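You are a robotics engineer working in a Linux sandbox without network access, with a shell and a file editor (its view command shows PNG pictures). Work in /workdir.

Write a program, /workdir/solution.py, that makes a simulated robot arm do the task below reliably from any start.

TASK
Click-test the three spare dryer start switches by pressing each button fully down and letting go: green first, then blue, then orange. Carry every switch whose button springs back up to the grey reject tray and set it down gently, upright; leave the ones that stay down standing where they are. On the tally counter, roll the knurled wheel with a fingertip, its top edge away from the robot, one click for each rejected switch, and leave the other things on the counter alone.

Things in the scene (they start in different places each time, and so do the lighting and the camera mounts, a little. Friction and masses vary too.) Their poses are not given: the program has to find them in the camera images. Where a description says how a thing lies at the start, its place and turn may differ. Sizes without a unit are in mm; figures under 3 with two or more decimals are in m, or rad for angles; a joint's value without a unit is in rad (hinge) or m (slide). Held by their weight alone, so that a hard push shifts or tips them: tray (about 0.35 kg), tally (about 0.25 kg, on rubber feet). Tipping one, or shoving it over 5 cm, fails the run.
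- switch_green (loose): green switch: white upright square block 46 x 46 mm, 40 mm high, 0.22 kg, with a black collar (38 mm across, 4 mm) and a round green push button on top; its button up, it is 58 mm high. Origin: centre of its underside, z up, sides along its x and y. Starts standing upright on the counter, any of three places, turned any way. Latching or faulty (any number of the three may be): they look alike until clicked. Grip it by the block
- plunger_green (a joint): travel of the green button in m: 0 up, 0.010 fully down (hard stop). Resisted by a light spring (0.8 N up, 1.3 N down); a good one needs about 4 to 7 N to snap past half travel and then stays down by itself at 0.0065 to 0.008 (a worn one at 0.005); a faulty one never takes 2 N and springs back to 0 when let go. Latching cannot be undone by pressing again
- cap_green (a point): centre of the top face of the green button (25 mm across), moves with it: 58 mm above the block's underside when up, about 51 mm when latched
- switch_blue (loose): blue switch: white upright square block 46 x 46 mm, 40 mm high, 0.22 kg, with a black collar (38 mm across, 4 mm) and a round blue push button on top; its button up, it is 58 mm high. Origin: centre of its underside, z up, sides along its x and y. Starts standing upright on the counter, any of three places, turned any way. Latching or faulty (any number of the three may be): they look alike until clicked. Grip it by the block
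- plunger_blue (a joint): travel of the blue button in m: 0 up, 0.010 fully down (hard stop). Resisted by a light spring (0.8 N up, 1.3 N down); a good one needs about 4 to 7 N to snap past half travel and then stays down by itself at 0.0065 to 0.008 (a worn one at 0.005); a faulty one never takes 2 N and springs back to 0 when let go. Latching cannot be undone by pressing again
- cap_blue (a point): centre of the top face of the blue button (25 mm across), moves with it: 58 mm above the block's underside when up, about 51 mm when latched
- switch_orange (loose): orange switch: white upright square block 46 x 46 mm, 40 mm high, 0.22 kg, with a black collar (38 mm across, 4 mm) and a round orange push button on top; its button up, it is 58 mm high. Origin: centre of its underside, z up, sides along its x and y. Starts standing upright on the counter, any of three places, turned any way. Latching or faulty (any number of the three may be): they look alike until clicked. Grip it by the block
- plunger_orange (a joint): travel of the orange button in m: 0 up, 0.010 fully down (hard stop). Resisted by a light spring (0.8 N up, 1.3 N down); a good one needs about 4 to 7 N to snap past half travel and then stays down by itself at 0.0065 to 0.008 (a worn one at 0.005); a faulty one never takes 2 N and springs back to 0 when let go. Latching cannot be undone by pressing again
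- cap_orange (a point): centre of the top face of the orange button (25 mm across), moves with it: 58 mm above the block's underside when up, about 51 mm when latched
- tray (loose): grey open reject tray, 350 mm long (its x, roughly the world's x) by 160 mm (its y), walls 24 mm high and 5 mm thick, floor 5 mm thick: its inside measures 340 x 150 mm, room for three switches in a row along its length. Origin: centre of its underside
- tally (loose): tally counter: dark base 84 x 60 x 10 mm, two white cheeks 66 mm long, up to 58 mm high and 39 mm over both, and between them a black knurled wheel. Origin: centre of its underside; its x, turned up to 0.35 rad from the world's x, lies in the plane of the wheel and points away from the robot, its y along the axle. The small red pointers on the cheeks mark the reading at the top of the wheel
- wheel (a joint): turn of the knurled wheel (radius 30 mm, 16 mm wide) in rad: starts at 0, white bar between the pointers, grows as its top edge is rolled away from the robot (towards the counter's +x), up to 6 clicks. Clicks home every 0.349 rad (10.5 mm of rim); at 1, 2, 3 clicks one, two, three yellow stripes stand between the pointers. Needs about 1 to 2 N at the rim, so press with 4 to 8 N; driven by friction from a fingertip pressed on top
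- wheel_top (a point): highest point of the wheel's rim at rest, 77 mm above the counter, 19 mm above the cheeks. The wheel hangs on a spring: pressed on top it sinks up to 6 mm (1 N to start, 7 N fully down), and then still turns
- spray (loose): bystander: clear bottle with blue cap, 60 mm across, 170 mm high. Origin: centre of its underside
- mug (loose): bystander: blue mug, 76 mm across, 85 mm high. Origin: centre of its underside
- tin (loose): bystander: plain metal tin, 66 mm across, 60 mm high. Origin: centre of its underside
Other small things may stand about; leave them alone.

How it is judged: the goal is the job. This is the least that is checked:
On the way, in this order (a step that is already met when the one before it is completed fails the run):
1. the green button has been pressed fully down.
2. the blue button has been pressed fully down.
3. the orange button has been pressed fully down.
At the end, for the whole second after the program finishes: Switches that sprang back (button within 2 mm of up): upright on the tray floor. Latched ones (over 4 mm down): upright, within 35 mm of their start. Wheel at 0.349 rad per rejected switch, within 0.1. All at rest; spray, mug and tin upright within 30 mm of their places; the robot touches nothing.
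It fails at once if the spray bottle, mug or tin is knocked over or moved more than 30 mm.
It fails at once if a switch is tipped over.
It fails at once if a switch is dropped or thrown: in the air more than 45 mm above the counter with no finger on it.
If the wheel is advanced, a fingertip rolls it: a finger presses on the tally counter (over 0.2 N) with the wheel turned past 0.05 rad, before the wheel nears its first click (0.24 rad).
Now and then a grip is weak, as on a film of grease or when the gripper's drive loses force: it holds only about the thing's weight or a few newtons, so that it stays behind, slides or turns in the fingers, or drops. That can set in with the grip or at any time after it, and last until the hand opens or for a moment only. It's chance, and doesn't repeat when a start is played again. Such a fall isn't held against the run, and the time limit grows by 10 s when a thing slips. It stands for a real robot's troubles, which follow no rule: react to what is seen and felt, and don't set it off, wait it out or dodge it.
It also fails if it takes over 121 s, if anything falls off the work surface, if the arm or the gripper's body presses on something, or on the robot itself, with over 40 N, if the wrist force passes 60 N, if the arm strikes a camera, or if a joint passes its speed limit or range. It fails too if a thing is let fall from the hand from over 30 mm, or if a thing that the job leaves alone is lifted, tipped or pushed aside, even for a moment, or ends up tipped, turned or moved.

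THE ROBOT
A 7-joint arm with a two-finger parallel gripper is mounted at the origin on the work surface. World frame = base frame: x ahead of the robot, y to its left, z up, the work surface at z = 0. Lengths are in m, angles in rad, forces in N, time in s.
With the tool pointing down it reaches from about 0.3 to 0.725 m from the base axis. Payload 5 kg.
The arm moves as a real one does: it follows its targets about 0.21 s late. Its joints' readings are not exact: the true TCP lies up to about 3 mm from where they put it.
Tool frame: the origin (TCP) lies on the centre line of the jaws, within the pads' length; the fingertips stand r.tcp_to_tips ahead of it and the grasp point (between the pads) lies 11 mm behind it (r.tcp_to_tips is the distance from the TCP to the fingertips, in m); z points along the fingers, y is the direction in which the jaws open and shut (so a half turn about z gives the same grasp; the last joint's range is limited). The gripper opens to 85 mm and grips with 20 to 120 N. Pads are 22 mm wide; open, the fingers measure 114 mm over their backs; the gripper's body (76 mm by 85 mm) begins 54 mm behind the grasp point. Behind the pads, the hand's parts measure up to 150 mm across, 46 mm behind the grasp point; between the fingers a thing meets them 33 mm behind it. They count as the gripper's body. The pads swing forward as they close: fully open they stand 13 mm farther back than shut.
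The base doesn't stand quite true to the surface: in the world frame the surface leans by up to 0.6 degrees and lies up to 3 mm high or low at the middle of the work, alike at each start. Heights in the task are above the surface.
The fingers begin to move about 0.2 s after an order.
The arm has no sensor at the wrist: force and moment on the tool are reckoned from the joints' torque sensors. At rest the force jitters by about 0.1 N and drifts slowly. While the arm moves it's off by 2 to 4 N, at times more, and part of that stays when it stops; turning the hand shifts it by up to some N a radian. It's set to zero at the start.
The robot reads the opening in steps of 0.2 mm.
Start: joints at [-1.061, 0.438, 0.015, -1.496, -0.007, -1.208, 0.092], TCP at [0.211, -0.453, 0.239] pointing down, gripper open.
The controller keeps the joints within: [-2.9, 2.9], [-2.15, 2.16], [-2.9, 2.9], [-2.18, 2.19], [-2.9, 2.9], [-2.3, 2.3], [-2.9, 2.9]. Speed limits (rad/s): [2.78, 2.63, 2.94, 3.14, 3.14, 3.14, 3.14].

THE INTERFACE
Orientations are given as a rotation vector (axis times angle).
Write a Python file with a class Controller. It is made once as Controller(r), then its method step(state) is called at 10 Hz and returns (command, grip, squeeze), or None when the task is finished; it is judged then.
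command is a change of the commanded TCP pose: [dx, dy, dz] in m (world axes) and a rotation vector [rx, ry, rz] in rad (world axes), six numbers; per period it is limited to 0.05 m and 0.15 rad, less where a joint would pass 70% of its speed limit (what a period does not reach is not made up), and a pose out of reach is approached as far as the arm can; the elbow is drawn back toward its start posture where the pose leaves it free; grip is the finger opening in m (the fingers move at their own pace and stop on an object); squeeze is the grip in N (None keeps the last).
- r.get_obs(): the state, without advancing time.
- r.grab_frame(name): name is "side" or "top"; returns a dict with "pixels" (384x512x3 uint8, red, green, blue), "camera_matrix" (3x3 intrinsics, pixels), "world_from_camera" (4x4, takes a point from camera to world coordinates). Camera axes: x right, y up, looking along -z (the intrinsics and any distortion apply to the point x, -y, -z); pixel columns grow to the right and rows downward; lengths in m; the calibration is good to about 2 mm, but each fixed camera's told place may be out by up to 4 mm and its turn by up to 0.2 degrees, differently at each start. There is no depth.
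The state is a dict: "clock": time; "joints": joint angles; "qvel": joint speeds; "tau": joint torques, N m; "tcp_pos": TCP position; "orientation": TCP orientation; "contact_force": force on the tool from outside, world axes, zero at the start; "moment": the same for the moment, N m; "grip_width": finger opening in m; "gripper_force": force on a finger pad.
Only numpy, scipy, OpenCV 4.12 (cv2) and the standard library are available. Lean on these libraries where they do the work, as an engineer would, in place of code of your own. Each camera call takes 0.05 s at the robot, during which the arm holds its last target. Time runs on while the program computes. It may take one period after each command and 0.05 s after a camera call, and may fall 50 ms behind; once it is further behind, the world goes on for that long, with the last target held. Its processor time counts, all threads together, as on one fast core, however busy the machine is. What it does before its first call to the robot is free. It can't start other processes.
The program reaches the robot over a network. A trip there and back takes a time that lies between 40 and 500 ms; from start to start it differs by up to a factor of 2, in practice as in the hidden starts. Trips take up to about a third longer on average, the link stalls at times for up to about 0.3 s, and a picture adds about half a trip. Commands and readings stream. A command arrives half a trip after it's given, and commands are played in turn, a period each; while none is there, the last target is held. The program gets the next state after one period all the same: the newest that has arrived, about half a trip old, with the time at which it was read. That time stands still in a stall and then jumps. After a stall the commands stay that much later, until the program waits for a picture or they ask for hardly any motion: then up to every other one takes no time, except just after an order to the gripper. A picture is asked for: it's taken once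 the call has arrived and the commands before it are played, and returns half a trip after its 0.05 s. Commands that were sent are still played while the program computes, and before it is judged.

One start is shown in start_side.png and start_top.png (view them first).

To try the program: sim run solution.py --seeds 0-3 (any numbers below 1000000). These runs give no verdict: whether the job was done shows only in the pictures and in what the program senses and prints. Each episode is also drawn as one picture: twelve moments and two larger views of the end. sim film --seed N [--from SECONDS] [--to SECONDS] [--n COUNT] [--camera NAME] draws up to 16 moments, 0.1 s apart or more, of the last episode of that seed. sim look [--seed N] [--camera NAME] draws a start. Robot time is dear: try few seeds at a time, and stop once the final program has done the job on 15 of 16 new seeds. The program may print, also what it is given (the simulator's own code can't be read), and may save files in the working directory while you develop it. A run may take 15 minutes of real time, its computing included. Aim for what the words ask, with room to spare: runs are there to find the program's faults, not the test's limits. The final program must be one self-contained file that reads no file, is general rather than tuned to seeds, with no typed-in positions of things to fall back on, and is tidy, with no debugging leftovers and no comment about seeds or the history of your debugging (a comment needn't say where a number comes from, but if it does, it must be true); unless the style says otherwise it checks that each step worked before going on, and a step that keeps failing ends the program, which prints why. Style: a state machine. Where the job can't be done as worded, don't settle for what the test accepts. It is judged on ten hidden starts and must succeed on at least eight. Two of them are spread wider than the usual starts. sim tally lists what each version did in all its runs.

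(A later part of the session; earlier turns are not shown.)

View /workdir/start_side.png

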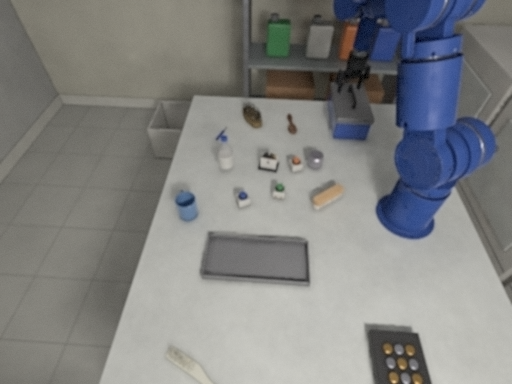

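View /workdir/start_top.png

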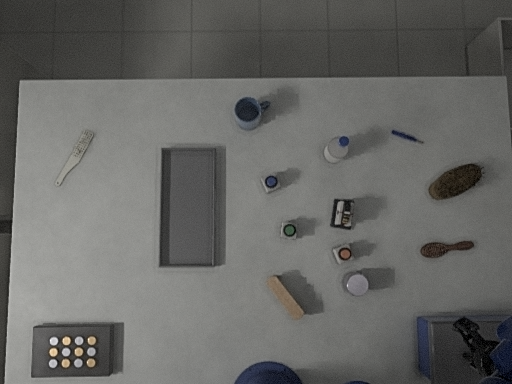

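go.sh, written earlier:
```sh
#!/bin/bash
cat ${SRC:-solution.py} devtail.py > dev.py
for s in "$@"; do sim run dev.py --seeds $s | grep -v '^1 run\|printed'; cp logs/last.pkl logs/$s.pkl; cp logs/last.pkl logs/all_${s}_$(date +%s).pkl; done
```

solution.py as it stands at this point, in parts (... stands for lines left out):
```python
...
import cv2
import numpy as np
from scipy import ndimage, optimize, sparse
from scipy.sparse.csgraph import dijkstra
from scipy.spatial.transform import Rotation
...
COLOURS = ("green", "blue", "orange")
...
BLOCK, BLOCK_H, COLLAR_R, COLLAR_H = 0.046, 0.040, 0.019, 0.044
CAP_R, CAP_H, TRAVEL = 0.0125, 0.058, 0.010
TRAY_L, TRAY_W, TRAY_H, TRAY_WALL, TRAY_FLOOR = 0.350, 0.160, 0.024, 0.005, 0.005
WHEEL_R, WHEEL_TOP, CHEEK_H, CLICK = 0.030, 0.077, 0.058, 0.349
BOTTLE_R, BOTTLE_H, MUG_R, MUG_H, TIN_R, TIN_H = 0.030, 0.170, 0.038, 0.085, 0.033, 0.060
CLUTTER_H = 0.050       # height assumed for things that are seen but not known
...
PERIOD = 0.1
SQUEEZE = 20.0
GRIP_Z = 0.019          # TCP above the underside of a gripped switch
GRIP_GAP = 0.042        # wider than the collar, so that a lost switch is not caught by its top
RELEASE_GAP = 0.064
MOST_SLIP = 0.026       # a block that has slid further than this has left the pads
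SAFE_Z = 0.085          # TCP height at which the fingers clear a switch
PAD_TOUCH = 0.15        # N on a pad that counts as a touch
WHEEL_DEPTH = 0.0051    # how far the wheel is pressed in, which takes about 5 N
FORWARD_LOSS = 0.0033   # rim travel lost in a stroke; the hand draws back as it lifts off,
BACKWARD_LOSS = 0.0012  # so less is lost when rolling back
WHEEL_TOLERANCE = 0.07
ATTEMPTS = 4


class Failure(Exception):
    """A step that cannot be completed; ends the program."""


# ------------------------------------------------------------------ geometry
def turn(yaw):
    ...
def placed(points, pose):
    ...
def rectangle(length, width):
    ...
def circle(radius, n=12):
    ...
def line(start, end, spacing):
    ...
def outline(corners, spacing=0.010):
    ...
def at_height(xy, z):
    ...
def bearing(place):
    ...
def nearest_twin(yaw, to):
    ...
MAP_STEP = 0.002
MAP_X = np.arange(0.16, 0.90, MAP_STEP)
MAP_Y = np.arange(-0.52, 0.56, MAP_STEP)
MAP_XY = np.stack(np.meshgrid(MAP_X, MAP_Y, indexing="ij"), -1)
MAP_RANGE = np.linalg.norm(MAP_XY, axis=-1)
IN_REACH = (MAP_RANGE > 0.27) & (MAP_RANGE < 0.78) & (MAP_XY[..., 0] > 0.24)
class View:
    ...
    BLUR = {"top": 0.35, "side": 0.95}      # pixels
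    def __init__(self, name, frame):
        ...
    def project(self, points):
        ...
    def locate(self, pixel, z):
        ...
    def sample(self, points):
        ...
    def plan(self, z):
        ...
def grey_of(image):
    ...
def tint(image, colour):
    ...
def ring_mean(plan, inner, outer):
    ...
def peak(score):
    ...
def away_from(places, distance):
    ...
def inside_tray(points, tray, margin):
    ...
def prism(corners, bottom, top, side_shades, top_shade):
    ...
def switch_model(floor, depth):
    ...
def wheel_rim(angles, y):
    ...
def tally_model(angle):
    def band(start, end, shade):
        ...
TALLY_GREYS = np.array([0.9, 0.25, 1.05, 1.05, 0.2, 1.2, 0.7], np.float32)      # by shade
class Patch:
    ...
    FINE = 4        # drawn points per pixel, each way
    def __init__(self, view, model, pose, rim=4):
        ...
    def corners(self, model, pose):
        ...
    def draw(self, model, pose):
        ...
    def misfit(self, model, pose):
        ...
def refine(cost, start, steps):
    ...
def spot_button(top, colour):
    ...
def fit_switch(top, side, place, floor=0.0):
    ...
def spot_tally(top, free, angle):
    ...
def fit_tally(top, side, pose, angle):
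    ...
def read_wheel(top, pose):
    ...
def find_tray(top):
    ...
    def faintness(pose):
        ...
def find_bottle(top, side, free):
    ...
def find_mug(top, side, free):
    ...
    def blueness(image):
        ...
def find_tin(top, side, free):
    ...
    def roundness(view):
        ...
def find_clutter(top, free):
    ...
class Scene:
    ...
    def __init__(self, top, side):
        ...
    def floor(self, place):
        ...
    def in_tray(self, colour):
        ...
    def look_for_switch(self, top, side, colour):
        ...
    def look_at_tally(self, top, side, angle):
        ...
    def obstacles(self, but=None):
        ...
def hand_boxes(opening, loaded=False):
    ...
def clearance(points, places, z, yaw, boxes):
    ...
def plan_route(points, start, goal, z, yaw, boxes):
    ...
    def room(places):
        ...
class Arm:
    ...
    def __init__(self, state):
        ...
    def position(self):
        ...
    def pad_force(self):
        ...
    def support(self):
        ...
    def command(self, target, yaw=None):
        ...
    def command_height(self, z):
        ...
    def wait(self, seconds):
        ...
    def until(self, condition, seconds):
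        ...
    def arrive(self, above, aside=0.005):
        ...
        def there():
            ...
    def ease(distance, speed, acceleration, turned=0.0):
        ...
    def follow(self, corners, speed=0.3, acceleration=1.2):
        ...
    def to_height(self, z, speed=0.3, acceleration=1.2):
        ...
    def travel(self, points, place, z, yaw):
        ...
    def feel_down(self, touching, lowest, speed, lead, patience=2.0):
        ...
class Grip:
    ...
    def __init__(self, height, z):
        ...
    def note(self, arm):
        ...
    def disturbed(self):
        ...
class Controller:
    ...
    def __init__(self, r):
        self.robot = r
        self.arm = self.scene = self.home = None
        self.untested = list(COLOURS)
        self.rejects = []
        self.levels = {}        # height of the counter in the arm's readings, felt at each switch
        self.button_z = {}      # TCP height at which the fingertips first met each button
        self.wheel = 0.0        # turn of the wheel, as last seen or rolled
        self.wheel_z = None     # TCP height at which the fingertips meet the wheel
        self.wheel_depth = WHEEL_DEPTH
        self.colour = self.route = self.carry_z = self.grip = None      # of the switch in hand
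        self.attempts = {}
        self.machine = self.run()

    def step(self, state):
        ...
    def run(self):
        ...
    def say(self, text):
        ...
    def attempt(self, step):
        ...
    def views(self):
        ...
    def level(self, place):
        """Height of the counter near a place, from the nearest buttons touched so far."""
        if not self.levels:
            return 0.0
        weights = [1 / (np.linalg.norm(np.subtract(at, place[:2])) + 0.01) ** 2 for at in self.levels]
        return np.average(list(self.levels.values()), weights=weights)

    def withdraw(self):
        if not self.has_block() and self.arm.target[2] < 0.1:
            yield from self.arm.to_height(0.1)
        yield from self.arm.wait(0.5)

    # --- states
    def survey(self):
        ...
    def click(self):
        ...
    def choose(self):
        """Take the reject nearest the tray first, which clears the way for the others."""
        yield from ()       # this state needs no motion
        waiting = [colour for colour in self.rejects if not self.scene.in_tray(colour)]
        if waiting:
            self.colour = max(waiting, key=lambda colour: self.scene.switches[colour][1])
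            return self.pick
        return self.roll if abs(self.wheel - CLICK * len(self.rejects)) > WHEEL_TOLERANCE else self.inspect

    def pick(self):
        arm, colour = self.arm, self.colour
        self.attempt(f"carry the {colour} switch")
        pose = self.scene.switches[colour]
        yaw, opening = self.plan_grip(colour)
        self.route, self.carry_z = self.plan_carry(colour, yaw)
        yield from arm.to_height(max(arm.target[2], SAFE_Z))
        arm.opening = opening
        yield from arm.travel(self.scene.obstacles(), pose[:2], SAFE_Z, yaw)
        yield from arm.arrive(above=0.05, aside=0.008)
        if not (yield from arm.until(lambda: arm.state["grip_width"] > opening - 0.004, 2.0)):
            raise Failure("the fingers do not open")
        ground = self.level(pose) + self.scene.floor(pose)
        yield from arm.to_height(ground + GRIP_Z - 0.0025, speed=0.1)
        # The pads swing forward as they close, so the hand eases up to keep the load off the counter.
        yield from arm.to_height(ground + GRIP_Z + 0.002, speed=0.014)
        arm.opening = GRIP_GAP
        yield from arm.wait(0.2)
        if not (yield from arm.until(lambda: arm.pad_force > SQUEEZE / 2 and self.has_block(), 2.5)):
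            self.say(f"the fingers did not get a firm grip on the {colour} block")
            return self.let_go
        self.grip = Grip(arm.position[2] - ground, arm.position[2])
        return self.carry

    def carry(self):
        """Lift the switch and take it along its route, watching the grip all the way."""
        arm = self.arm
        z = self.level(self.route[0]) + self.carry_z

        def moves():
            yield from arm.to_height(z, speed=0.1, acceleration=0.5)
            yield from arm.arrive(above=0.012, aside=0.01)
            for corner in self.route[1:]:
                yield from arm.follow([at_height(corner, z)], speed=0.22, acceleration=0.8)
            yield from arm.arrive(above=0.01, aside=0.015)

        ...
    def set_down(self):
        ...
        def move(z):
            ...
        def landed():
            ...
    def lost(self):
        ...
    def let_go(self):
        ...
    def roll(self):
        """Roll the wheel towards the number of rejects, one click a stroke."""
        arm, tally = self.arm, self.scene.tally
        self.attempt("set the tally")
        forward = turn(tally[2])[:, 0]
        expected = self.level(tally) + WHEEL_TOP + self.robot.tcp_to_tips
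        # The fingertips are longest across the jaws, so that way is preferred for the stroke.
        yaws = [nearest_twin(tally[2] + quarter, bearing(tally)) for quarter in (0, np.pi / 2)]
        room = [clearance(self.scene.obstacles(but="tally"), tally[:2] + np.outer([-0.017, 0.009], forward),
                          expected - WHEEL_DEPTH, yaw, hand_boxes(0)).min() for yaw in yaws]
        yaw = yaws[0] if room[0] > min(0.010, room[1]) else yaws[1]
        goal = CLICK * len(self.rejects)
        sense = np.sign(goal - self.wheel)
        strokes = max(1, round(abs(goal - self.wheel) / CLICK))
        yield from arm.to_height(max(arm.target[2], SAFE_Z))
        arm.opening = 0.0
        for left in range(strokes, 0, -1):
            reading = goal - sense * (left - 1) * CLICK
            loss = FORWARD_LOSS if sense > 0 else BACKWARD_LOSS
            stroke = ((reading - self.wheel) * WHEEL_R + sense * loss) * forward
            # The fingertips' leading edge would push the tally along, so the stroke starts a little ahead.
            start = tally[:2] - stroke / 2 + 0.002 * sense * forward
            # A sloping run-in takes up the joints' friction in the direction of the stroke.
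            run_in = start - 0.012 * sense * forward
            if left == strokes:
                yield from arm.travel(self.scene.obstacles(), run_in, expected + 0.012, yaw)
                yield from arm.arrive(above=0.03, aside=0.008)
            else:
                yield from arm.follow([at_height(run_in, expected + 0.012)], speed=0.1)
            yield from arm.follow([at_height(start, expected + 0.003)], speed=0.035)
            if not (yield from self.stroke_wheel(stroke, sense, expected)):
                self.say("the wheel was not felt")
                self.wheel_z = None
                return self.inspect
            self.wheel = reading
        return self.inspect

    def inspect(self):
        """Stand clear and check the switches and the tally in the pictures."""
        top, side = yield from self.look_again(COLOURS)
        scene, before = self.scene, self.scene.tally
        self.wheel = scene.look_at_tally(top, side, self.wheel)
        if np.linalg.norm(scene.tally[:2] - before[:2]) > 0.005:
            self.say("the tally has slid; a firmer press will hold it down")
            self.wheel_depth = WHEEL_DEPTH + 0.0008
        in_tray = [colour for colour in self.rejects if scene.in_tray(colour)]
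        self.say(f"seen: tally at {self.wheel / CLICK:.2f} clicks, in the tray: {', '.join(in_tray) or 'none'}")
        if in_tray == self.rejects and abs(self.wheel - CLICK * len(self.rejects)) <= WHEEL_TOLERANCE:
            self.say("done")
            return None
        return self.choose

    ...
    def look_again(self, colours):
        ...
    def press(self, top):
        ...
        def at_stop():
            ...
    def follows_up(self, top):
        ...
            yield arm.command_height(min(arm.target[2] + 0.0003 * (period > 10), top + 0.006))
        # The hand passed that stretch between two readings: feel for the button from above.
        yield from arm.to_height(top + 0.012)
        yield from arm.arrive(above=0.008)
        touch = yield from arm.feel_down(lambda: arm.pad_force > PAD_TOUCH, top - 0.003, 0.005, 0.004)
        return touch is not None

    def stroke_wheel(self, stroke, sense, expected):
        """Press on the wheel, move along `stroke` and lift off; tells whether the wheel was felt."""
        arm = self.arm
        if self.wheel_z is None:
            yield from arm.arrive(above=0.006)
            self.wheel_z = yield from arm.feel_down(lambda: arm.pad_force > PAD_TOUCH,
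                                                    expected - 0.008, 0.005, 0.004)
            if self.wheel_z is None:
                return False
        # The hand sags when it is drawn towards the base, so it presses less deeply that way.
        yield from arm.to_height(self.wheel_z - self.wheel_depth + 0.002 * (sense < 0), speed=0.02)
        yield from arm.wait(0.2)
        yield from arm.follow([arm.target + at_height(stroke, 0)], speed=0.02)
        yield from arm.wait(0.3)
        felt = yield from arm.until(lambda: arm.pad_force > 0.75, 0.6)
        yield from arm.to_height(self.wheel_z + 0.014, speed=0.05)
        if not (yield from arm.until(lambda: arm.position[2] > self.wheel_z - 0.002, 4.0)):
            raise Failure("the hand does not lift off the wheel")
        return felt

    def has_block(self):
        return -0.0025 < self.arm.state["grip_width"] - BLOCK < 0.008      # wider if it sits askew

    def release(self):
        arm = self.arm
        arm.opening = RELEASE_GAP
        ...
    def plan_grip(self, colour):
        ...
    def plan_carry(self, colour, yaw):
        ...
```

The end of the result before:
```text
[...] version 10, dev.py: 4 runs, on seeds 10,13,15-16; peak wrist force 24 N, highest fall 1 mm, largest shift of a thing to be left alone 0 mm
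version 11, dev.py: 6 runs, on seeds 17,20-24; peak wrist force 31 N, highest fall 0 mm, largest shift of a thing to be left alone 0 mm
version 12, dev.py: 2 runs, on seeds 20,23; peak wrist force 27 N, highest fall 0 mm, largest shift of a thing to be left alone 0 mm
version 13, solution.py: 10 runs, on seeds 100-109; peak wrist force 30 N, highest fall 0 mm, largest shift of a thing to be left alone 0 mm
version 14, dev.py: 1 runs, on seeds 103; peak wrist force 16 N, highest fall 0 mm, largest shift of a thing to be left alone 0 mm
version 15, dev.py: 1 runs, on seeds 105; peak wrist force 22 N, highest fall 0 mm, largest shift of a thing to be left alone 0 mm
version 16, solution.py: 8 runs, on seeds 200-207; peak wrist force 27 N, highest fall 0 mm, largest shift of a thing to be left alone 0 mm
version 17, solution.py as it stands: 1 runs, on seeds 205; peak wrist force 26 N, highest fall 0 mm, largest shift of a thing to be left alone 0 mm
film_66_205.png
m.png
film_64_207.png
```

```bash
cd /workdir && cat devtail.py; cat pl.py; cat tp.py; cat util.py
```

View /workdir/pics/film_66_205.png

```text

import pickle
_Base=Controller
class _R:
    def __init__(s,r,o): s.r=r;s.o=o;s.tcp_to_tips=r.tcp_to_tips
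    def grab_frame(s,n):
        f=s.r.grab_frame(n);pickle.dump(('pic',n,f),s.o.f);return f
class Controller(_Base):
    def __init__(s,r):
        s.f=open('/workdir/logs/last.pkl','wb');super().__init__(_R(r,s))
    def step(s,st):
        c=super().step(st)
        g=s.machine.gi_yieldfrom
        pickle.dump(('st',g.__name__ if g else '',s.arm.target.copy(),s.arm.opening,dict(st)),s.f);s.f.flush()
        return c
from util import *
import sys
def read(s):
    f=open('logs/%s.pkl'%s,'rb');L=[]
    while 1:
        try:L.append(pickle.load(f))
        except Exception:return L
if __name__=='__main__':
  a,b=map(float,sys.argv[2:4]);k=int(sys.argv[4]) if len(sys.argv)>4 else 1
  for r in [r for r in read(sys.argv[1]) if r[0]=='st'][::k]:
    _,t,p,o,s=r
    if a<=s['clock']<=b: print(t,'%.2f'%s['clock'],'cmd %.1f %.1f %.1f'%tuple(p*1e3),'| %.1f %.1f %.1f'%tuple(s['tcp_pos']*1e3),'| F %.1f %.1f %.1f'%tuple(s['contact_force']),'| %.0f %.1f %.2f'%(o*1e3,s['grip_width']*1e3,s['gripper_force']))
from util import *
from solution import *
from pl import read
import sys
rows=[]
for s in sys.argv[1:]:
    P=[r for r in read(s) if r[0]=='pic'];row=[]
    vs=[(View('top',P[i][2]),View('side',P[i+1][2])) for i in range(0,len(P)-1,2)]
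    sc=Scene(*vs[0]);ta=sc.tally.copy();print('zero',sc.wheel_zero)
    for top,side in vs:
        a=sc.look_at_tally(top,side,.5);print(s,sc.tally,'%.3f'%a)
        c=top.project(np.array([*ta[:2],.04])).round().astype(int)
        row.append(np.clip(cv2.resize(top.image[c[1]-20:c[1]+20,c[0]-20:c[0]+20],None,fx=9,fy=9,interpolation=cv2.INTER_CUBIC)*180,0,255).astype('uint8')[...,::-1])
    rows+=row
while len(rows)%5: rows.append(rows[0]*0)
cv2.imwrite('pics/m.png',np.vstack([np.hstack(rows[i:i+5]) for i in range(0,len(rows),5)]))
import pickle,cv2,numpy as np
np.set_printoptions(precision=4,suppress=True,linewidth=200)
def load(s): return pickle.load(open('/workdir/data/s%d.pkl'%s,'rb'))
def proj(f,P):
    T=f['world_from_camera'];K=f['camera_matrix'];p=(np.asarray(P)-T[:3,3])@T[:3,:3]*[1,-1,-1]
    q=p@K.T;return q[...,:2]/q[...,2:]
def rect(f,img,cx,cy,z,h,res):
    a=np.arange(h,-h,-res);X,Y=np.meshgrid(cx+a,cy+a,indexing='ij')
    uv=proj(f,np.stack([X,Y,X*0+z],-1)).astype('float32')
    return cv2.remap(img,uv[...,0],uv[...,1],cv2.INTER_CUBIC)
def avg(fs): return np.mean([f['pixels'] for f in fs],0).astype('float32')
```

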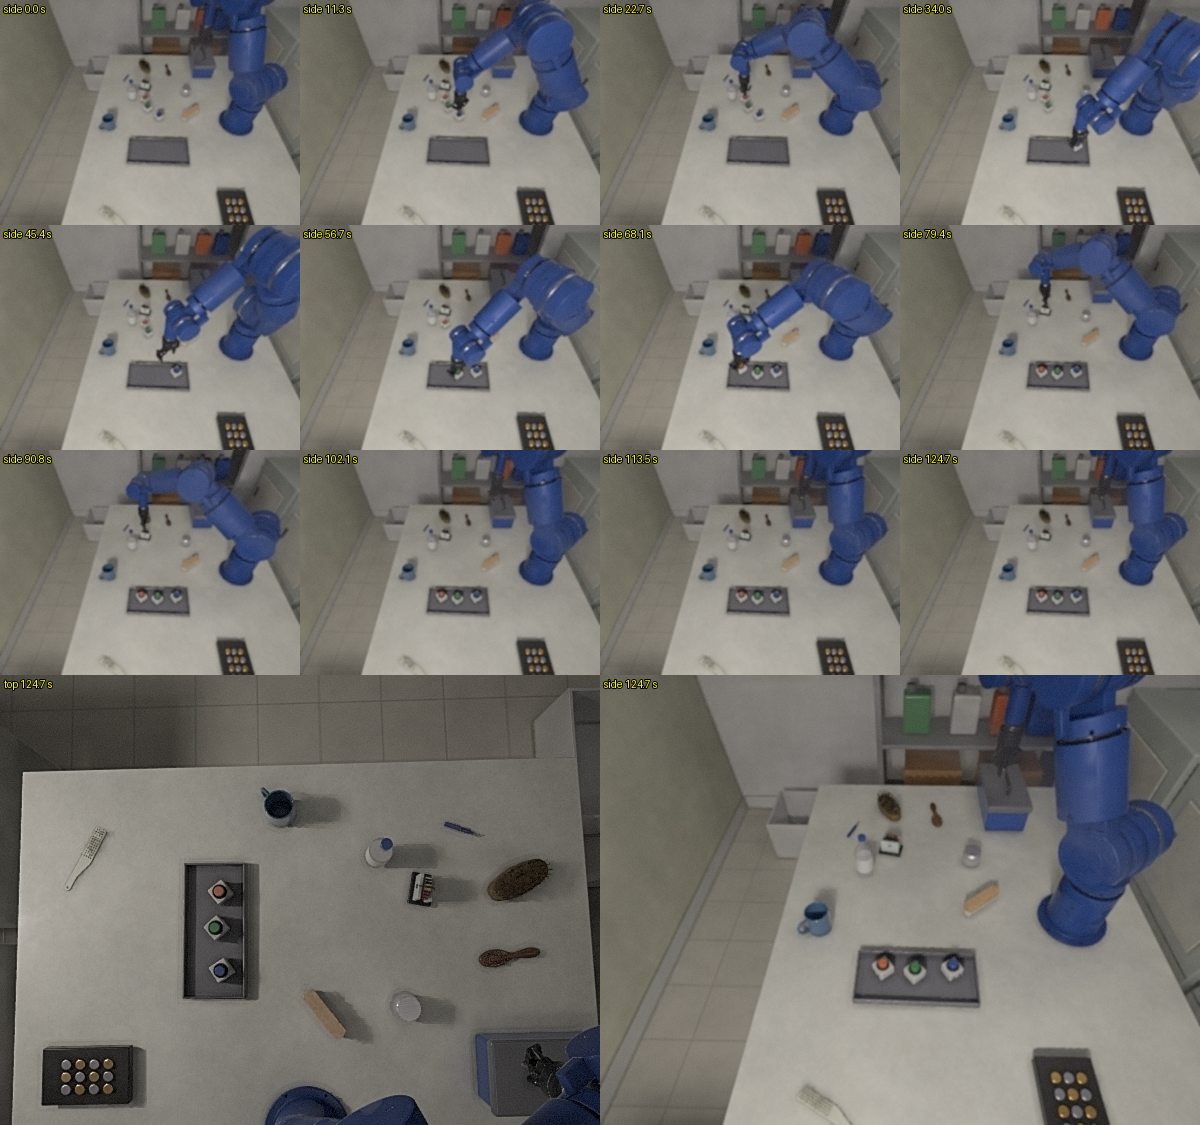

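```bash
cd /workdir && ./go.sh 205; python3 tp.py 205; python3 pl.py 205 76 125 | grep '^roll'
```

```text
seed 205: ran (88.35 s, 1.01 s of it while the program computed)
  peaks (forces smoothed over 0.04 s; joint_speed as a share of its limit): {'wrist_N': 17.43, 'joint_speed': 0.38}
     10.0 s  green sprang back
     16.3 s  blue sprang back
     23.0 s  orange sprang back
     36.6 s  blue is set down
     51.0 s  green is set down
     65.6 s  orange is set down
     85.2 s  seen: tally at 3.15 clicks, in the tray: green, blue, orange
     85.2 s  done
seed 205 drawn, picture: /workdir/pics/film_67_205.png
zero -0.01499999999999968
205 [ 0.6018 -0.3133 -0.203 ] -0.010
205 [ 0.6018 -0.3154 -0.2018] 1.105
roll 76.02 cmd 596.6 -312.4 79.5 | 595.4 -314.9 87.8 | F 0.8 -0.4 2.4 | 0 0.0 0.00
roll 76.10 cmd 596.6 -312.4 79.5 | 596.0 -314.0 87.3 | F 0.6 1.2 2.3 | 0 0.0 0.00
roll 76.20 cmd 596.6 -312.4 79.5 | 596.9 -313.2 86.9 | F 0.8 1.9 0.7 | 0 0.0 0.00
roll 76.32 cmd 597.0 -312.4 79.5 | 596.5 -313.1 85.8 | F -0.1 0.5 0.7 | 0 0.0 0.00
roll 76.36 cmd 597.8 -312.6 79.5 | 596.3 -312.9 85.2 | F -0.5 1.5 0.8 | 0 0.0 0.00
roll 76.42 cmd 599.1 -312.9 79.5 | 596.0 -312.8 84.2 | F -0.6 0.3 1.9 | 0 0.0 0.39
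roll 76.63 cmd 600.7 -313.2 79.5 | 596.8 -313.1 81.7 | F -0.8 1.5 5.7 | 0 -0.0 1.53
roll 76.70 cmd 602.5 -313.5 79.5 | 597.2 -313.2 81.5 | F -1.7 1.2 5.9 | 0 -0.0 1.63
roll 76.79 cmd 604.3 -313.9 79.5 | 597.6 -313.3 81.3 | F -1.6 1.7 5.2 | 0 0.0 1.67
roll 76.89 cmd 606.1 -314.3 79.5 | 597.8 -313.3 81.2 | F -1.5 2.8 5.5 | 0 0.0 1.77
roll 77.02 cmd 607.7 -314.6 79.5 | 597.5 -313.2 80.3 | F -0.0 1.8 6.9 | 0 0.0 2.24
roll 77.09 cmd 609.0 -314.9 79.5 | 597.1 -313.3 79.3 | F 1.8 3.2 8.4 | 0 -0.0 2.74
roll 77.19 cmd 609.8 -315.0 79.5 | 597.3 -313.6 78.1 | F 0.9 5.5 14.2 | 0 -0.0 5.54
roll 77.29 cmd 610.1 -315.1 79.5 | 599.9 -315.4 78.6 | F 0.1 4.8 11.1 | 0 0.0 4.69
roll 77.42 cmd 610.1 -315.1 79.5 | 602.6 -315.6 78.6 | F 1.1 4.1 10.2 | 0 0.0 3.76
roll 77.52 cmd 610.1 -315.1 79.5 | 604.2 -315.6 78.4 | F 1.5 4.0 8.7 | 0 0.0 4.38
roll 77.62 cmd 610.1 -315.1 79.5 | 606.0 -315.9 78.4 | F -0.5 3.3 10.4 | 0 0.0 4.37
roll 77.72 cmd 610.1 -315.1 80.9 | 607.4 -316.2 78.4 | F -2.0 5.1 11.0 | 0 0.0 4.88
roll 77.81 cmd 610.1 -315.1 84.5 | 608.5 -316.4 78.3 | F -1.0 4.7 11.3 | 0 0.0 4.74
roll 77.92 cmd 610.1 -315.1 89.1 | 609.5 -316.6 78.3 | F -0.4 3.9 11.1 | 0 0.0 4.70
roll 78.03 cmd 610.1 -315.1 93.6 | 609.9 -316.7 78.3 | F 0.5 3.6 10.7 | 0 0.0 4.61
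roll 78.10 cmd 610.1 -315.1 97.2 | 610.0 -316.7 78.3 | F 0.8 3.3 9.9 | 0 0.0 4.36
roll 78.19 cmd 610.1 -315.1 98.6 | 610.0 -316.8 78.4 | F 0.8 3.0 9.2 | 0 0.0 4.08
roll 78.29 cmd 610.1 -315.1 98.6 | 609.9 -316.8 78.5 | F 0.8 1.8 7.0 | 0 0.0 3.12
roll 78.42 cmd 610.1 -315.1 98.6 | 609.4 -316.5 79.2 | F 2.0 2.5 6.0 | 0 0.0 2.73
roll 78.47 cmd 610.1 -315.1 98.6 | 609.1 -316.2 79.6 | F 1.4 2.3 5.5 | 0 0.0 2.45
roll 78.52 cmd 610.1 -315.1 98.6 | 608.5 -315.9 80.0 | F 1.5 2.0 5.9 | 0 0.0 2.28
roll 78.62 cmd 610.1 -315.1 98.6 | 607.2 -315.5 82.1 | F -1.2 0.8 2.1 | 0 0.0 1.05
roll 78.81 cmd 606.2 -314.3 98.2 | 609.6 -315.4 93.5 | F -0.3 0.4 0.9 | 0 0.0 0.00
roll 78.92 cmd 597.5 -312.5 97.4 | 610.4 -315.7 97.7 | F 0.7 0.1 1.7 | 0 0.0 0.00
roll 79.02 cmd 588.8 -310.8 96.5 | 610.3 -315.7 98.6 | F 1.3 1.1 0.6 | 0 0.0 0.00
roll 79.12 cmd 584.9 -310.0 96.1 | 610.1 -315.5 98.6 | F 1.1 1.2 0.8 | 0 0.0 0.00
roll 79.21 cmd 585.5 -310.1 95.6 | 610.2 -315.4 98.7 | F 0.6 1.4 0.9 | 0 0.0 0.00
roll 79.31 cmd 587.2 -310.4 94.3 | 610.2 -315.4 98.8 | F 0.5 1.3 0.7 | 0 0.0 0.00
roll 79.42 cmd 589.5 -310.9 92.6 | 610.2 -315.4 99.8 | F 0.8 -0.3 1.1 | 0 0.0 0.00
roll 79.53 cmd 592.0 -311.4 90.7 | 607.4 -311.6 99.0 | F -0.2 -0.4 1.0 | 0 0.0 0.00
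roll 79.61 cmd 594.3 -311.9 88.9 | 601.3 -308.4 97.7 | F 0.5 0.7 -0.0 | 0 0.0 0.00
roll 79.71 cmd 596.0 -312.2 87.6 | 593.8 -307.9 98.3 | F 0.1 -0.2 2.3 | 0 0.0 0.00
roll 79.81 cmd 596.6 -312.4 87.1 | 589.8 -308.4 99.1 | F -1.1 0.0 1.8 | 0 0.0 0.00
roll 79.89 cmd 596.6 -312.4 86.6 | 588.7 -309.1 98.5 | F -1.4 0.6 1.9 | 0 0.0 0.00
roll 79.97 cmd 596.6 -312.4 85.2 | 589.2 -309.5 98.5 | F -0.4 0.6 2.1 | 0 0.0 0.00
roll 80.12 cmd 596.6 -312.4 83.3 | 589.6 -309.7 96.5 | F -0.5 1.0 2.3 | 0 0.0 0.00
roll 80.22 cmd 596.6 -312.4 81.5 | 592.4 -311.1 93.5 | F -1.1 0.5 -0.1 | 0 0.0 0.00
roll 80.31 cmd 596.6 -312.4 80.1 | 594.2 -313.0 90.7 | F 0.7 0.4 1.2 | 0 0.0 0.00
roll 80.38 cmd 596.6 -312.4 79.5 | 595.0 -314.4 89.0 | F 0.6 0.5 1.6 | 0 0.0 0.00
roll 80.53 cmd 596.6 -312.4 79.5 | 596.4 -313.4 87.3 | F 0.5 1.1 0.3 | 0 0.0 0.00
roll 80.61 cmd 596.6 -312.4 79.5 | 597.1 -312.7 87.0 | F -0.2 -0.1 1.9 | 0 0.0 0.00
roll 80.71 cmd 597.0 -312.4 79.5 | 597.0 -312.6 86.3 | F -0.7 0.6 2.1 | 0 0.0 0.00
roll 80.82 cmd 597.8 -312.6 79.5 | 596.4 -312.5 84.8 | F 0.4 0.2 2.1 | 0 0.0 0.00
roll 80.91 cmd 599.1 -312.9 79.5 | 595.9 -312.3 83.3 | F 0.2 -0.7 2.7 | 0 0.0 0.80
roll 81.01 cmd 600.7 -313.2 79.5 | 596.5 -312.5 82.2 | F 0.3 0.9 4.7 | 0 0.0 1.34
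roll 81.08 cmd 602.5 -313.5 79.5 | 597.2 -312.7 81.7 | F 0.0 1.8 4.4 | 0 0.0 1.54
roll 81.08 cmd 604.3 -313.9 79.5 | 597.2 -312.7 81.7 | F 0.0 1.8 4.4 | 0 0.0 1.54
roll 81.33 cmd 606.1 -314.3 79.5 | 598.2 -313.0 81.3 | F 1.1 1.7 4.2 | 0 0.0 1.70
roll 81.42 cmd 607.7 -314.6 79.5 | 598.0 -312.9 80.7 | F 0.7 2.2 5.2 | 0 0.0 2.05
roll 81.52 cmd 609.0 -314.9 79.5 | 597.5 -313.1 79.5 | F 1.5 3.6 6.4 | 0 0.0 2.68
roll 81.62 cmd 609.8 -315.0 79.5 | 597.5 -313.4 78.1 | F 0.3 6.9 14.8 | 0 -0.0 6.75
roll 81.72 cmd 610.1 -315.1 79.5 | 600.6 -314.3 78.4 | F 2.0 4.2 7.3 | 0 0.0 3.11
roll 81.78 cmd 610.1 -315.1 79.5 | 601.4 -314.5 78.4 | F 2.2 3.8 7.6 | 0 0.0 3.06
roll 81.90 cmd 610.1 -315.1 79.5 | 603.4 -315.0 78.2 | F 0.9 5.3 10.3 | 0 0.0 4.51
roll 82.00 cmd 610.1 -315.1 79.5 | 605.2 -315.3 78.2 | F 0.3 5.4 9.5 | 0 0.0 4.38
roll 82.12 cmd 610.1 -315.1 80.9 | 606.9 -315.8 78.2 | F 0.5 6.2 10.1 | 0 0.0 4.75
roll 82.19 cmd 610.1 -315.1 84.5 | 607.8 -316.0 78.2 | F -0.3 5.6 10.7 | 0 0.0 5.12
roll 82.33 cmd 610.1 -315.1 89.1 | 609.5 -316.4 78.2 | F 3.1 3.5 11.1 | 0 -0.0 4.83
roll 82.42 cmd 610.1 -315.1 93.6 | 609.8 -316.5 78.2 | F 1.8 3.1 11.0 | 0 -0.0 4.55
roll 82.51 cmd 610.1 -315.1 97.2 | 609.9 -316.5 78.2 | F 1.5 3.6 10.8 | 0 -0.0 4.71
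roll 82.62 cmd 610.1 -315.1 98.6 | 609.7 -316.5 78.3 | F 1.8 2.4 8.0 | 0 0.0 3.35
roll 82.71 cmd 610.1 -315.1 98.6 | 609.3 -316.3 78.6 | F 1.3 3.3 7.1 | 0 0.0 3.01
roll 82.81 cmd 610.1 -315.1 98.6 | 608.6 -316.0 79.2 | F -0.4 2.2 6.4 | 0 0.0 2.66
roll 82.92 cmd 610.1 -315.1 98.6 | 607.6 -315.6 80.3 | F 0.1 0.4 5.1 | 0 0.0 2.07
roll 82.99 cmd 610.1 -315.1 98.6 | 607.0 -315.4 82.4 | F -1.2 -1.4 1.6 | 0 0.0 0.85
```

```bash
cd /workdir && ls logs | tr '\n' ' '; cat > tw.py <<'E'
from util import *
from solution import *
from pl import read
import sys,glob,os
names=sys.argv[1:] or [os.path.basename(p)[:-4] for p in sorted(glob.glob('logs/all_*'),key=os.path.getmtime)]
for s in names:
    L=read(s)
    if not any(r[0]=='st' and r[1]=='roll' for r in L): continue
    sc=None;pend=None;S=[];w=0
    print('==',s)
    try:
      for r in L:
        if r[0]=='pic':
            if r[1]=='top': pend=r[2];continue
            v=View('top',pend),View('side',r[2])
            if sc is None: sc=Scene(*v);print('  tally',sc.tally,'r %.2f'%np.hypot(*sc.tally[:2]));continue
            if not S: continue
            f=turn(sc.tally[2])[:,0]
            x=np.array([q[4]['tcp_pos'][:2]@f for q in S])*1e3;c=np.array([q[2][:2]@f for q in S])*1e3;F=np.array([q[4]['gripper_force'] for q in S]);z=np.array([q[2][2] for q in S])
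            lab,n=ndimage.label(F>0.1);tot={t:0 for t in (.3,.8,1.2)}
            for k in range(1,n+1):
                i=np.flatnonzero(lab==k)
                if F[i].max()<1: continue
                o=''
                for t in tot:
                    j=i[F[i]>t]
                    if not len(j): continue
                    a,b=j[0],min(j[-1],len(F)-2)
                    xa=np.interp(t,F[[a-1,a]],x[[a-1,a]]);xb=np.interp(t,F[[b+1,b]],x[[b+1,b]])
                    tot[t]+=xb-xa;o+=' %.1f'%(xb-xa)
                m=i[np.argmax(x[i])]
                low=i[z[i]<z[i].min()+1e-5]
                print('    stroke travel',o,'| back %.1f'%(x[m]-xb),'start off %.1f'%(xa-c[max(0,i[0]-8):i[-1]][np.argmin(z[max(0,i[0]-8):i[-1]])]),'end off %.1f'%(xb-c[low[-1]]),'F %.1f %.1f'%(np.median(F[i]),F[i].max()))
            t0=sc.tally.copy();a=sc.look_at_tally(*v,w+tot[.8]/30)
            print('  seen %.3f (%.2f)'%(a,a/CLICK),'pred',*['%.3f'%(w+t/30) for t in tot.values()],'moved',((sc.tally-t0)[:2]*1e3).round(1));w=a;S=[]
        elif r[1] in('roll','inspect'): S.append(r)
    except Exception as e: print('err',repr(e))
E
python3 tw.py
```

```text
0.pkl 1.pkl 10.pkl 103.pkl 105.pkl 12.pkl 13.pkl 15.pkl 16.pkl 17.pkl 2.pkl 20.pkl 205.pkl 21.pkl 22.pkl 23.pkl 24.pkl 3.pkl 4.pkl 6.pkl all_0_1799224086.pkl all_0_1799224189.pkl all_103_1799227762.pkl all_105_1799228095.pkl all_10_1799225518.pkl all_12_1799225285.pkl all_13_1799225635.pkl all_15_1799225681.pkl all_16_1799225819.pkl all_17_1799225992.pkl all_1_1799224457.pkl all_1_1799224792.pkl all_205_1799229115.pkl all_20_1799226017.pkl all_20_1799227373.pkl all_21_1799226140.pkl all_22_1799226283.pkl all_23_1799226356.pkl all_23_1799227458.pkl all_24_1799226466.pkl all_2_1799224493.pkl all_2_1799225015.pkl all_3_1799224602.pkl all_4_1799225109.pkl all_6_1799225211.pkl last.pkl wheel1.pkl == all_0_1799224086
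  tally [ 0.5895 -0.3476 -0.0723] r 0.68
    stroke travel  19.7 20.0 20.3 | back 0.5 start off -5.1 end off -5.7 F 1.4 2.4
  seen 0.050 (0.14) pred 0.658 0.665 0.676 moved [16.3 -2.2]
    stroke travel  18.1 18.1 18.3 | back 1.7 start off -6.2 end off -7.9 F 1.9 2.5
  seen 0.650 (1.86) pred 0.652 0.652 0.661 moved [ 0.1 -0.3]
== all_1_1799224457
  tally [ 0.5624 -0.3685  0.3735] r 0.67
    stroke travel  20.2 20.1 20.2 | back 0.5 start off 0.1 end off -0.6 F 1.8 2.0
  seen 0.090 (0.26) pred 0.673 0.669 0.675 moved [23.1 10.5]
    stroke travel  19.2 18.8 18.8 | back 0.3 start off -0.3 end off -0.3 F 1.9 2.1
  seen 0.105 (0.30) pred 0.730 0.715 0.717 moved [22.1  9.8]
    stroke travel  19.8 19.9 19.9 | back 0.2 start off -0.5 end off 0.5 F 2.0 2.1
  seen 0.105 (0.30) pred 0.764 0.768 0.769 moved [23.1 10. ]
    stroke travel  19.5 19.3 19.7 | back 0.5 start off -0.3 end off -0.0 F 2.1 2.2
    stroke travel  6.6 5.6 | back 0.1 start off 4.6 end off -0.2 F 1.0 1.2
  seen 0.175 (0.50) pred 0.975 0.938 0.762 moved [21.9  7.7]
== all_3_1799224602
  tally [ 0.4583 -0.3458 -0.3373] r 0.57
    stroke travel  19.1 18.9 18.8 | back 2.6 start off 0.3 end off -1.9 F 1.8 2.0
  seen 0.640 (1.83) pred 0.636 0.631 0.625 moved [0.3 0.4]
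== all_1_1799224792
  tally [ 0.5624 -0.3685  0.3735] r 0.67
    stroke travel  9.7 9.7 9.7 | back 1.4 start off 0.0 end off -0.8 F 2.4 2.6
  seen 0.300 (0.86) pred 0.323 0.322 0.323 moved [0.5 1.2]
    stroke travel  7.7 7.6 7.6 | back 1.1 start off -0.4 end off -0.8 F 2.4 2.5
  seen 0.540 (1.55) pred 0.558 0.553 0.552 moved [0.5 1.1]
    stroke travel  12.4 12.3 12.4 | back 1.3 start off -0.4 end off -1.1 F 2.4 2.5
  seen 0.985 (2.82) pred 0.952 0.951 0.952 moved [-0.6  1.3]
    stroke travel  -19.4 -19.0 -18.7 | back 19.4 start off -0.7 end off 1.6 F 7.7 14.5
  seen 0.355 (1.02) pred 0.338 0.352 0.362 moved [ 0.1 -1.6]
    stroke travel  10.0 10.1 10.2 | back 0.7 start off -0.5 end off -0.7 F 1.7 1.9
  seen 0.655 (1.88) pred 0.689 0.690 0.696 moved [ 1.3 -0.8]
    stroke travel  -18.3 -17.6 -17.3 | back 18.1 start off -1.0 end off 2.7 F 10.1 19.2
  seen 0.060 (0.17) pred 0.046 0.068 0.079 moved [-0.4  0.1]
    stroke travel  20.2 20.2 20.4 | back 2.1 start off -0.4 end off -1.0 F 2.4 2.6
  seen 0.655 (1.88) pred 0.732 0.734 0.739 moved [2.3 2.5]
== all_2_1799225015
  tally [ 0.4681 -0.3589 -0.5454] r 0.59
    stroke travel  8.9 8.9 8.9 | back 2.9 start off 0.3 end off -2.5 F 2.4 3.0
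    stroke travel  7.2 6.8 6.3 | back 3.6 start off 2.5 end off -2.9 F 5.0 8.5
  seen 0.535 (1.53) pred 0.538 0.523 0.505 moved [ 0.4 -0.2]
    stroke travel  4.3 4.5 4.0 | back 2.8 start off 0.1 end off -2.0 F 2.6 5.3
  seen 0.675 (1.93) pred 0.677 0.686 0.669 moved [ 0.  -0.1]
== all_4_1799225109
  tally [ 0.5303 -0.3285  0.4531] r 0.62
    stroke travel  12.0 12.2 12.4 | back 1.6 start off -0.1 end off 0.7 F 2.4 2.9
    stroke travel  10.6 9.9 9.5 | back 1.5 start off 0.2 end off -2.0 F 3.1 5.7
  seen 0.730 (2.09) pred 0.751 0.737 0.728 moved [0.1 0.2]
== all_6_1799225211
  tally [ 0.6712 -0.182   0.1519] r 0.70
    stroke travel  11.0 10.4 10.0 | back 2.0 start off -0.1 end off -1.7 F 2.3 2.6
  seen 0.330 (0.95) pred 0.366 0.345 0.333 moved [ 1.  -0.4]
    stroke travel  8.8 8.7 9.1 | back 2.9 start off 0.6 end off -2.5 F 3.6 8.4
  seen 0.630 (1.81) pred 0.625 0.622 0.634 moved [0.2 0. ]
== all_12_1799225285
  tally [ 0.6694 -0.18    0.3163] r 0.69
    stroke travel  8.4 7.9 7.9 | back 2.4 start off 0.9 end off -2.9 F 2.8 10.2
  seen 0.275 (0.79) pred 0.281 0.262 0.262 moved [ 0.5 -0.5]
== all_10_1799225518
  tally [ 0.5306 -0.2362 -0.052 ] r 0.58
    stroke travel  9.4 9.4 9.2 | back 3.0 start off 0.5 end off -3.4 F 2.7 5.9
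  seen 0.305 (0.87) pred 0.313 0.313 0.308 moved [0.2 0.2]
== all_13_1799225635
  tally [ 0.5798 -0.1696 -0.0622] r 0.60
    stroke travel  10.7 9.4 9.7 | back 3.3 start off 0.2 end off -3.3 F 3.0 7.3
    stroke travel  10.6 9.9 9.5 | back 3.0 start off 1.0 end off -2.7 F 3.7 6.4
  seen 0.665 (1.91) pred 0.708 0.643 0.638 moved [0.2 0.1]
== all_16_1799225819
  tally [ 0.5081 -0.2646  0.0265] r 0.57
  seen -0.005 (-0.01) pred 0.000 0.000 0.000 moved [0.1 0.1]
    stroke travel  9.4 9.5 9.6 | back 2.7 start off 0.3 end off -3.2 F 3.3 5.8
    stroke travel  9.6 9.4 9.1 | back 2.4 start off 1.5 end off -2.6 F 3.3 4.7
  seen 0.635 (1.82) pred 0.631 0.625 0.618 moved [ 0.1 -0.1]
== all_17_1799225992
  tally [ 0.4088 -0.3431 -0.6833] r 0.53
    stroke travel  11.4 11.4 11.5 | back 2.2 start off 0.3 end off -1.8 F 2.3 2.7
    stroke travel  9.2 8.9 8.6 | back 3.2 start off 2.0 end off -3.1 F 3.6 7.7
  seen 0.675 (1.93) pred 0.686 0.676 0.671 moved [ 0.1 -0.2]
== all_21_1799226140
  tally [ 0.4231 -0.2167 -0.4286] r 0.48
  seen 0.000 (0.00) pred 0.000 0.000 0.000 moved [-0.  -0.2]
  seen -0.010 (-0.03) pred 0.000 0.000 0.000 moved [0.2 0.1]
    stroke travel  8.9 9.1 9.2 | back 3.0 start off 0.6 end off -4.1 F 3.0 6.1
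  seen 0.310 (0.89) pred 0.285 0.292 0.298 moved [-0.8  0.1]
== all_22_1799226283
  tally [ 0.5868 -0.2551  0.0439] r 0.64
  seen -0.010 (-0.03) pred 0.000 0.000 0.000 moved [ 0.4 -0.1]
    stroke travel  9.4 7.2 7.4 | back 2.9 start off 1.6 end off -4.9 F 3.0 7.5
    stroke travel  11.5 11.4 10.9 | back 1.9 start off 0.5 end off -2.3 F 3.2 5.0
    stroke travel  11.4 11.2 10.7 | back 2.3 start off 0.6 end off -2.4 F 3.0 5.0
  seen 1.055 (3.02) pred 1.064 0.984 0.953 moved [ 0.7 -0.2]
== all_24_1799226466
  tally [ 0.4581 -0.3316  0.2117] r 0.57
    stroke travel  9.6 9.4 9.3 | back 0.9 start off 0.5 end off -3.9 F 2.5 7.9
    stroke travel  11.4 11.2 11.0 | back 1.9 start off 1.0 end off -1.7 F 3.0 4.5
  seen 0.690 (1.98) pred 0.700 0.687 0.677 moved [-0.9  3.6]
== all_20_1799227373
  tally [ 0.4488 -0.3363 -0.4737] r 0.56
    stroke travel  9.6 9.4 9.4 | back 3.3 start off 0.5 end off -3.8 F 2.8 4.5
    stroke travel  9.6 9.2 9.2 | back 2.8 start off 1.9 end off -2.6 F 2.9 4.4
    stroke travel  9.6 9.2 8.7 | back 3.0 start off 2.3 end off -2.6 F 2.8 3.1
  seen 0.955 (2.74) pred 0.958 0.923 0.911 moved [ 0.1 -0.2]
    stroke travel  3.4 3.2 3.3 | back 2.2 start off 0.7 end off -1.6 F 2.1 2.6
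  seen 1.070 (3.07) pred 1.067 1.061 1.066 moved [-0.1  0.1]
== all_23_1799227458
  tally [ 0.4537 -0.2496 -0.4997] r 0.52
    stroke travel  9.9 9.6 9.5 | back 3.1 start off 0.7 end off -3.6 F 2.6 5.1
  seen 0.320 (0.92) pred 0.332 0.321 0.315 moved [-0.  0.]
== all_103_1799227762
  tally [ 0.3991 -0.2569 -0.2743] r 0.47
    stroke travel  11.8 11.2 10.9 | back 2.6 start off 0.6 end off -2.4 F 2.2 2.9
  seen 0.375 (1.07) pred 0.392 0.374 0.364 moved [-0.1 -0.3]
== all_205_1799229115
  tally [ 0.6014 -0.3133 -0.1999] r 0.68
    stroke travel  12.7 12.1 11.6 | back 2.1 start off 0.6 end off -1.6 F 2.0 2.5
    stroke travel  13.1 11.8 11.1 | back 2.8 start off 0.1 end off -2.6 F 3.1 5.5
    stroke travel  11.3 11.5 11.2 | back 2.9 start off -0.3 end off -2.8 F 3.0 6.7
  seen 1.105 (3.17) pred 1.236 1.179 1.128 moved [ 0.4 -2.1]
```

```bash
cd /workdir && sed -e 's/xa=np.interp.*/xa=x[a];xb=x[b]/' -e 's/(.3,.8,1.2)/(.15,.8,.5)/' tw.py > tw2.py && python3 tw2.py | grep seen | awk '{print $2,$5-$2,$7-$2,$6-$2}' | column -t
```

```text
bash: column: command not found
```

```bash
cd /workdir && python3 tw2.py | grep seen | awk '{printf "%s  %.3f %.3f %.3f\n", $2,$5-$2,$7-$2,$6-$2}'
```

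```text
0.050  0.613 0.619 0.619
0.650  0.002 0.002 0.002
0.090  0.578 0.580 0.582
0.100  0.616 0.616 0.614
0.110  0.654 0.654 0.653
0.185  0.762 0.741 0.761
0.650  -0.024 -0.025 -0.027
0.290  0.040 0.038 0.036
0.540  0.008 0.008 0.008
0.985  -0.030 -0.030 -0.033
0.360  0.029 0.029 0.029
0.660  0.041 0.032 0.032
0.060  0.044 0.044 0.044
0.650  0.078 0.096 0.094
0.530  -0.001 0.001 -0.028
0.680  0.002 0.052 0.013
0.715  0.027 0.013 0.012
0.330  0.030 0.017 0.001
0.630  0.005 -0.010 0.005
0.280  0.015 -0.002 -0.012
0.300  0.010 0.011 0.010
0.675  -0.021 -0.031 -0.026
-0.005  0.005 0.005 0.005
0.635  0.015 0.007 -0.010
0.665  0.024 0.027 0.027
0.000  0.000 0.000 0.000
-0.010  0.010 0.010 0.010
0.315  -0.018 -0.016 -0.016
-0.010  0.010 0.010 0.010
1.055  -0.002 -0.019 -0.096
0.685  0.004 0.005 -0.011
0.955  -0.042 -0.042 -0.013
1.070  -0.005 -0.017 0.016
0.320  -0.002 0.011 0.011
0.370  0.001 0.000 -0.004
1.105  0.093 0.043 0.037
```

```bash
cd /workdir && cp solution.py v_prev3.py && python3 - <<'E'
s=open('solution.py').read()
s=s.replace('''FORWARD_LOSS = 0.0033   # rim travel lost in a stroke; the hand draws back as it lifts off,
BACKWARD_LOSS = 0.0012  # so less is lost when rolling back
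WHEEL_TOLERANCE = 0.07
ATTEMPTS = 4
''','''WHEEL_HOLD = 0.5        # N on a pad at which the wheel follows the fingertips
FORWARD_LOSS = 0.0026   # rim travel lost in a stroke; the hand draws back as it lifts off,
BACKWARD_LOSS = 0.0     # so less is lost when rolling back
WHEEL_PLAY = 0.09       # how far from a click friction can keep the wheel
WHEEL_AIM, WHEEL_TOLERANCE = 0.055, 0.07        # error accepted as felt, and as seen
MOST_STROKES = 6
ATTEMPTS = 4
''')
a=s.index("        goal = CLICK * len(self.rejects)\n"); b=s.index("    def inspect(self)")
s=s[:a]+'''        yield from arm.to_height(max(arm.target[2], SAFE_Z))
        arm.opening = 0.0
        for count in range(MOST_STROKES):
            if abs(self.wheel_error) <= WHEEL_AIM:
                break
            sense = -int(np.sign(self.wheel_error))
            later = max(0, round(abs(self.wheel_error) / CLICK) - 1)        # clicks left to later strokes
            length = (abs(self.wheel_error) - later * CLICK) * WHEEL_R
            # The fingertips' leading edge would push the tally along, so the stroke starts a little ahead.
            start = tally[:2] - sense * (length / 2 - 0.0005) * forward
            # A sloping run-in takes up the joints' friction in the direction of the stroke.
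            run_in = start - 0.012 * sense * forward
            if count == 0:
                yield from arm.travel(self.scene.obstacles(), run_in, expected + 0.012, yaw)
                yield from arm.arrive(above=0.03, aside=0.008)
            else:
                yield from arm.follow([at_height(run_in, expected + 0.012)], speed=0.1)
            yield from arm.follow([at_height(start, expected + 0.003)], speed=0.035)
            rolled = yield from self.stroke_wheel(sense, forward, length + self.loss[sense], expected)
            if rolled is None:
                self.say("the wheel was not felt")
                self.wheel_z = None
                break
            self.learn(sense, length, rolled)
            angle = self.wheel + sense * rolled / WHEEL_R
            home = CLICK * round(angle / CLICK)
            self.wheel = home + np.clip(angle - home, -WHEEL_PLAY, WHEEL_PLAY)
        return self.inspect

'''+s[b:]
a=s.index("    def stroke_wheel("); b=s.index("    def has_block(self)")
s=s[:a]+'''    def stroke_wheel(self, sense, forward, length, expected):
        """Press on the wheel, move along it and lift off.

        Gives how far the fingertips went while they held the rim, or None if it was not felt.
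        """
        arm, way, held = self.arm, sense * forward, []
        if self.wheel_z is None:
            yield from arm.arrive(above=0.006)
            self.wheel_z = yield from arm.feel_down(lambda: arm.pad_force > PAD_TOUCH,
                                                    expected - 0.008, 0.005, 0.004)
            if self.wheel_z is None:
                return None

        def moves():
            # The hand sags when it is drawn towards the base, so it presses less deeply that way.
            yield from arm.to_height(self.wheel_z - self.wheel_depth + 0.002 * (sense < 0), speed=0.02)
            yield from arm.until(lambda: held, 1.2)
            end = (held[0] if held else arm.position[:2] @ way) + length
            yield from arm.follow([arm.target + at_height(way * (end - arm.target[:2] @ way), 0)], speed=0.02)
            yield from arm.wait(0.3)
            yield from arm.to_height(self.wheel_z + 0.014, speed=0.05)
            if not (yield from arm.until(lambda: arm.position[2] > self.wheel_z - 0.002
                                         and arm.pad_force < WHEEL_HOLD, 4.0)):
                raise Failure("the hand does not lift off the wheel")

        for command in moves():
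            yield command
            if arm.pad_force > WHEEL_HOLD:
                held.append(arm.position[:2] @ way)
        return held[-1] - held[0] if held else None

'''+s[b:]
s=s.replace("return self.roll if abs(self.wheel - CLICK * len(self.rejects)) > WHEEL_TOLERANCE else self.inspect","return self.roll if abs(self.wheel_error) > WHEEL_TOLERANCE else self.inspect")
s=s.replace("abs(self.wheel - CLICK * len(self.rejects)) <= WHEEL_TOLERANCE","abs(self.wheel_error) <= WHEEL_TOLERANCE")
s=s.replace('''    def withdraw(self):''','''    @property
    def wheel_error(self):
        return self.wheel - CLICK * len(self.rejects)

    def withdraw(self):''')
s=s.replace('''        self.wheel_depth = WHEEL_DEPTH
        self.colour''','''        self.wheel_depth = WHEEL_DEPTH
        self.loss = {1: FORWARD_LOSS, -1: BACKWARD_LOSS}
        self.colour''')
open('solution.py','w').write(s)
open('bench_tail.py','w').write('''
MOST_STROKES=1
WHEEL_AIM=0.0
_B0=Controller
class Controller(_B0):
    @property
    def wheel_error(s): return s.wheel-s.goal
    def attempt(s,x): pass
    def learn(s,sense,length,rolled): s.say('stroke %+d want %.1f rolled %.1f  diff %.1f'%(sense,length*1e3,rolled*1e3,(rolled-length)*1e3))
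    def run(s):
        yield from s.survey()
        print('tally',s.scene.tally,np.hypot(*s.scene.tally[:2]))
        for group in ([.349,.698+.08],[.698],[.698-.08,.698],[1.047+.08,1.047],[1.047-.08,1.047+.08,1.047],[.698,.349]):
            for g in group:
                s.goal=g
                yield from s.roll()
            f=s.wheel
            top,side=yield from s.look_again([])
            s.wheel=s.scene.look_at_tally(top,side,s.wheel)
            s.say('goal %.3f felt %.3f seen %.3f'%(g,f,s.wheel))
''')
E
cat solution.py bench_tail.py > bench.py; SRC=bench.py ./go.sh 205 20
```

```text
seed 205: ran (89.04 s, 0.92 s of it while the program computed)
  peaks (forces smoothed over 0.04 s; joint_speed as a share of its limit): {'wrist_N': 26.22, 'joint_speed': 0.16}
    tally [ 0.6014317  -0.31332931 -0.19985286] 0.6781558455334494
      9.3 s  stroke +1 want 10.5 rolled 11.3  diff 0.8
     14.8 s  stroke +1 want 12.0 rolled 11.1  diff -1.0
     16.9 s  goal 0.778 felt 0.745 seen 0.775
     24.1 s  stroke -1 want 2.3 rolled 2.0  diff -0.3
     26.2 s  goal 0.698 felt 0.709 seen 0.655
     33.1 s  stroke -1 want 1.1 rolled 0.2  diff -0.9
     37.5 s  stroke +1 want 1.5 rolled 1.2  diff -0.3
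     39.6 s  goal 0.698 felt 0.688 seen 0.680
     47.2 s  stroke +1 want 13.4 rolled 14.6  diff 1.2
     51.5 s  stroke -1 want 2.7 rolled 3.4  diff 0.7
     53.6 s  goal 1.047 felt 1.025 seen 0.955
     60.5 s  stroke +1 want 0.4 rolled 2.0  diff 1.7
     65.1 s  stroke +1 want 3.1 rolled 3.3  diff 0.2
     69.5 s  stroke -1 want 2.6 rolled 3.4  diff 0.8
     71.7 s  goal 1.047 felt 1.022 seen 0.945
     79.0 s  stroke -1 want 7.4 rolled 7.0  diff -0.5
     84.0 s  stroke -1 want 10.9 rolled 11.4  diff 0.4
     86.2 s  goal 0.349 felt 0.335 seen 0.270
seed 205 drawn, picture: /workdir/pics/film_68_205.png
seed 20: ran (81.85 s, 0.98 s of it while the program computed)
  peaks (forces smoothed over 0.04 s; joint_speed as a share of its limit): {'wrist_N': 15.11, 'joint_speed': 0.16}
    tally [ 0.44875185 -0.33627465 -0.47370731] 0.5607663186903793
      8.4 s  stroke +1 want 10.5 rolled 11.7  diff 1.2
     13.8 s  stroke +1 want 11.6 rolled 11.7  diff 0.1
     15.5 s  goal 0.778 felt 0.780 seen 0.755
     21.9 s  stroke -1 want 1.7 rolled 1.9  diff 0.2
     23.5 s  goal 0.698 felt 0.693 seen 0.640
     29.9 s  stroke -1 want 0.7 rolled 1.0  diff 0.3
     34.7 s  stroke +1 want 2.7 rolled 1.3  diff -1.4
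     36.4 s  goal 0.698 felt 0.652 seen 0.650
     43.7 s  stroke +1 want 14.3 rolled 15.3  diff 1.0
     47.8 s  stroke -1 want 2.7 rolled 2.9  diff 0.2
     49.4 s  goal 1.047 felt 1.041 seen 0.980
     55.5 s  stroke -1 want 0.4 rolled 0.2  diff -0.2
     60.3 s  stroke +1 want 4.6 rolled 3.5  diff -1.1
     64.5 s  stroke -1 want 1.3 rolled 4.4  diff 3.1
     66.1 s  goal 1.047 felt 0.957 seen 0.930
     72.7 s  stroke -1 want 7.0 rolled 6.8  diff -0.2
     77.6 s  stroke -1 want 10.7 rolled 11.4  diff 0.7
     79.1 s  goal 0.349 felt 0.325 seen 0.270
seed 20 drawn, picture: /workdir/pics/film_69_20.png
```

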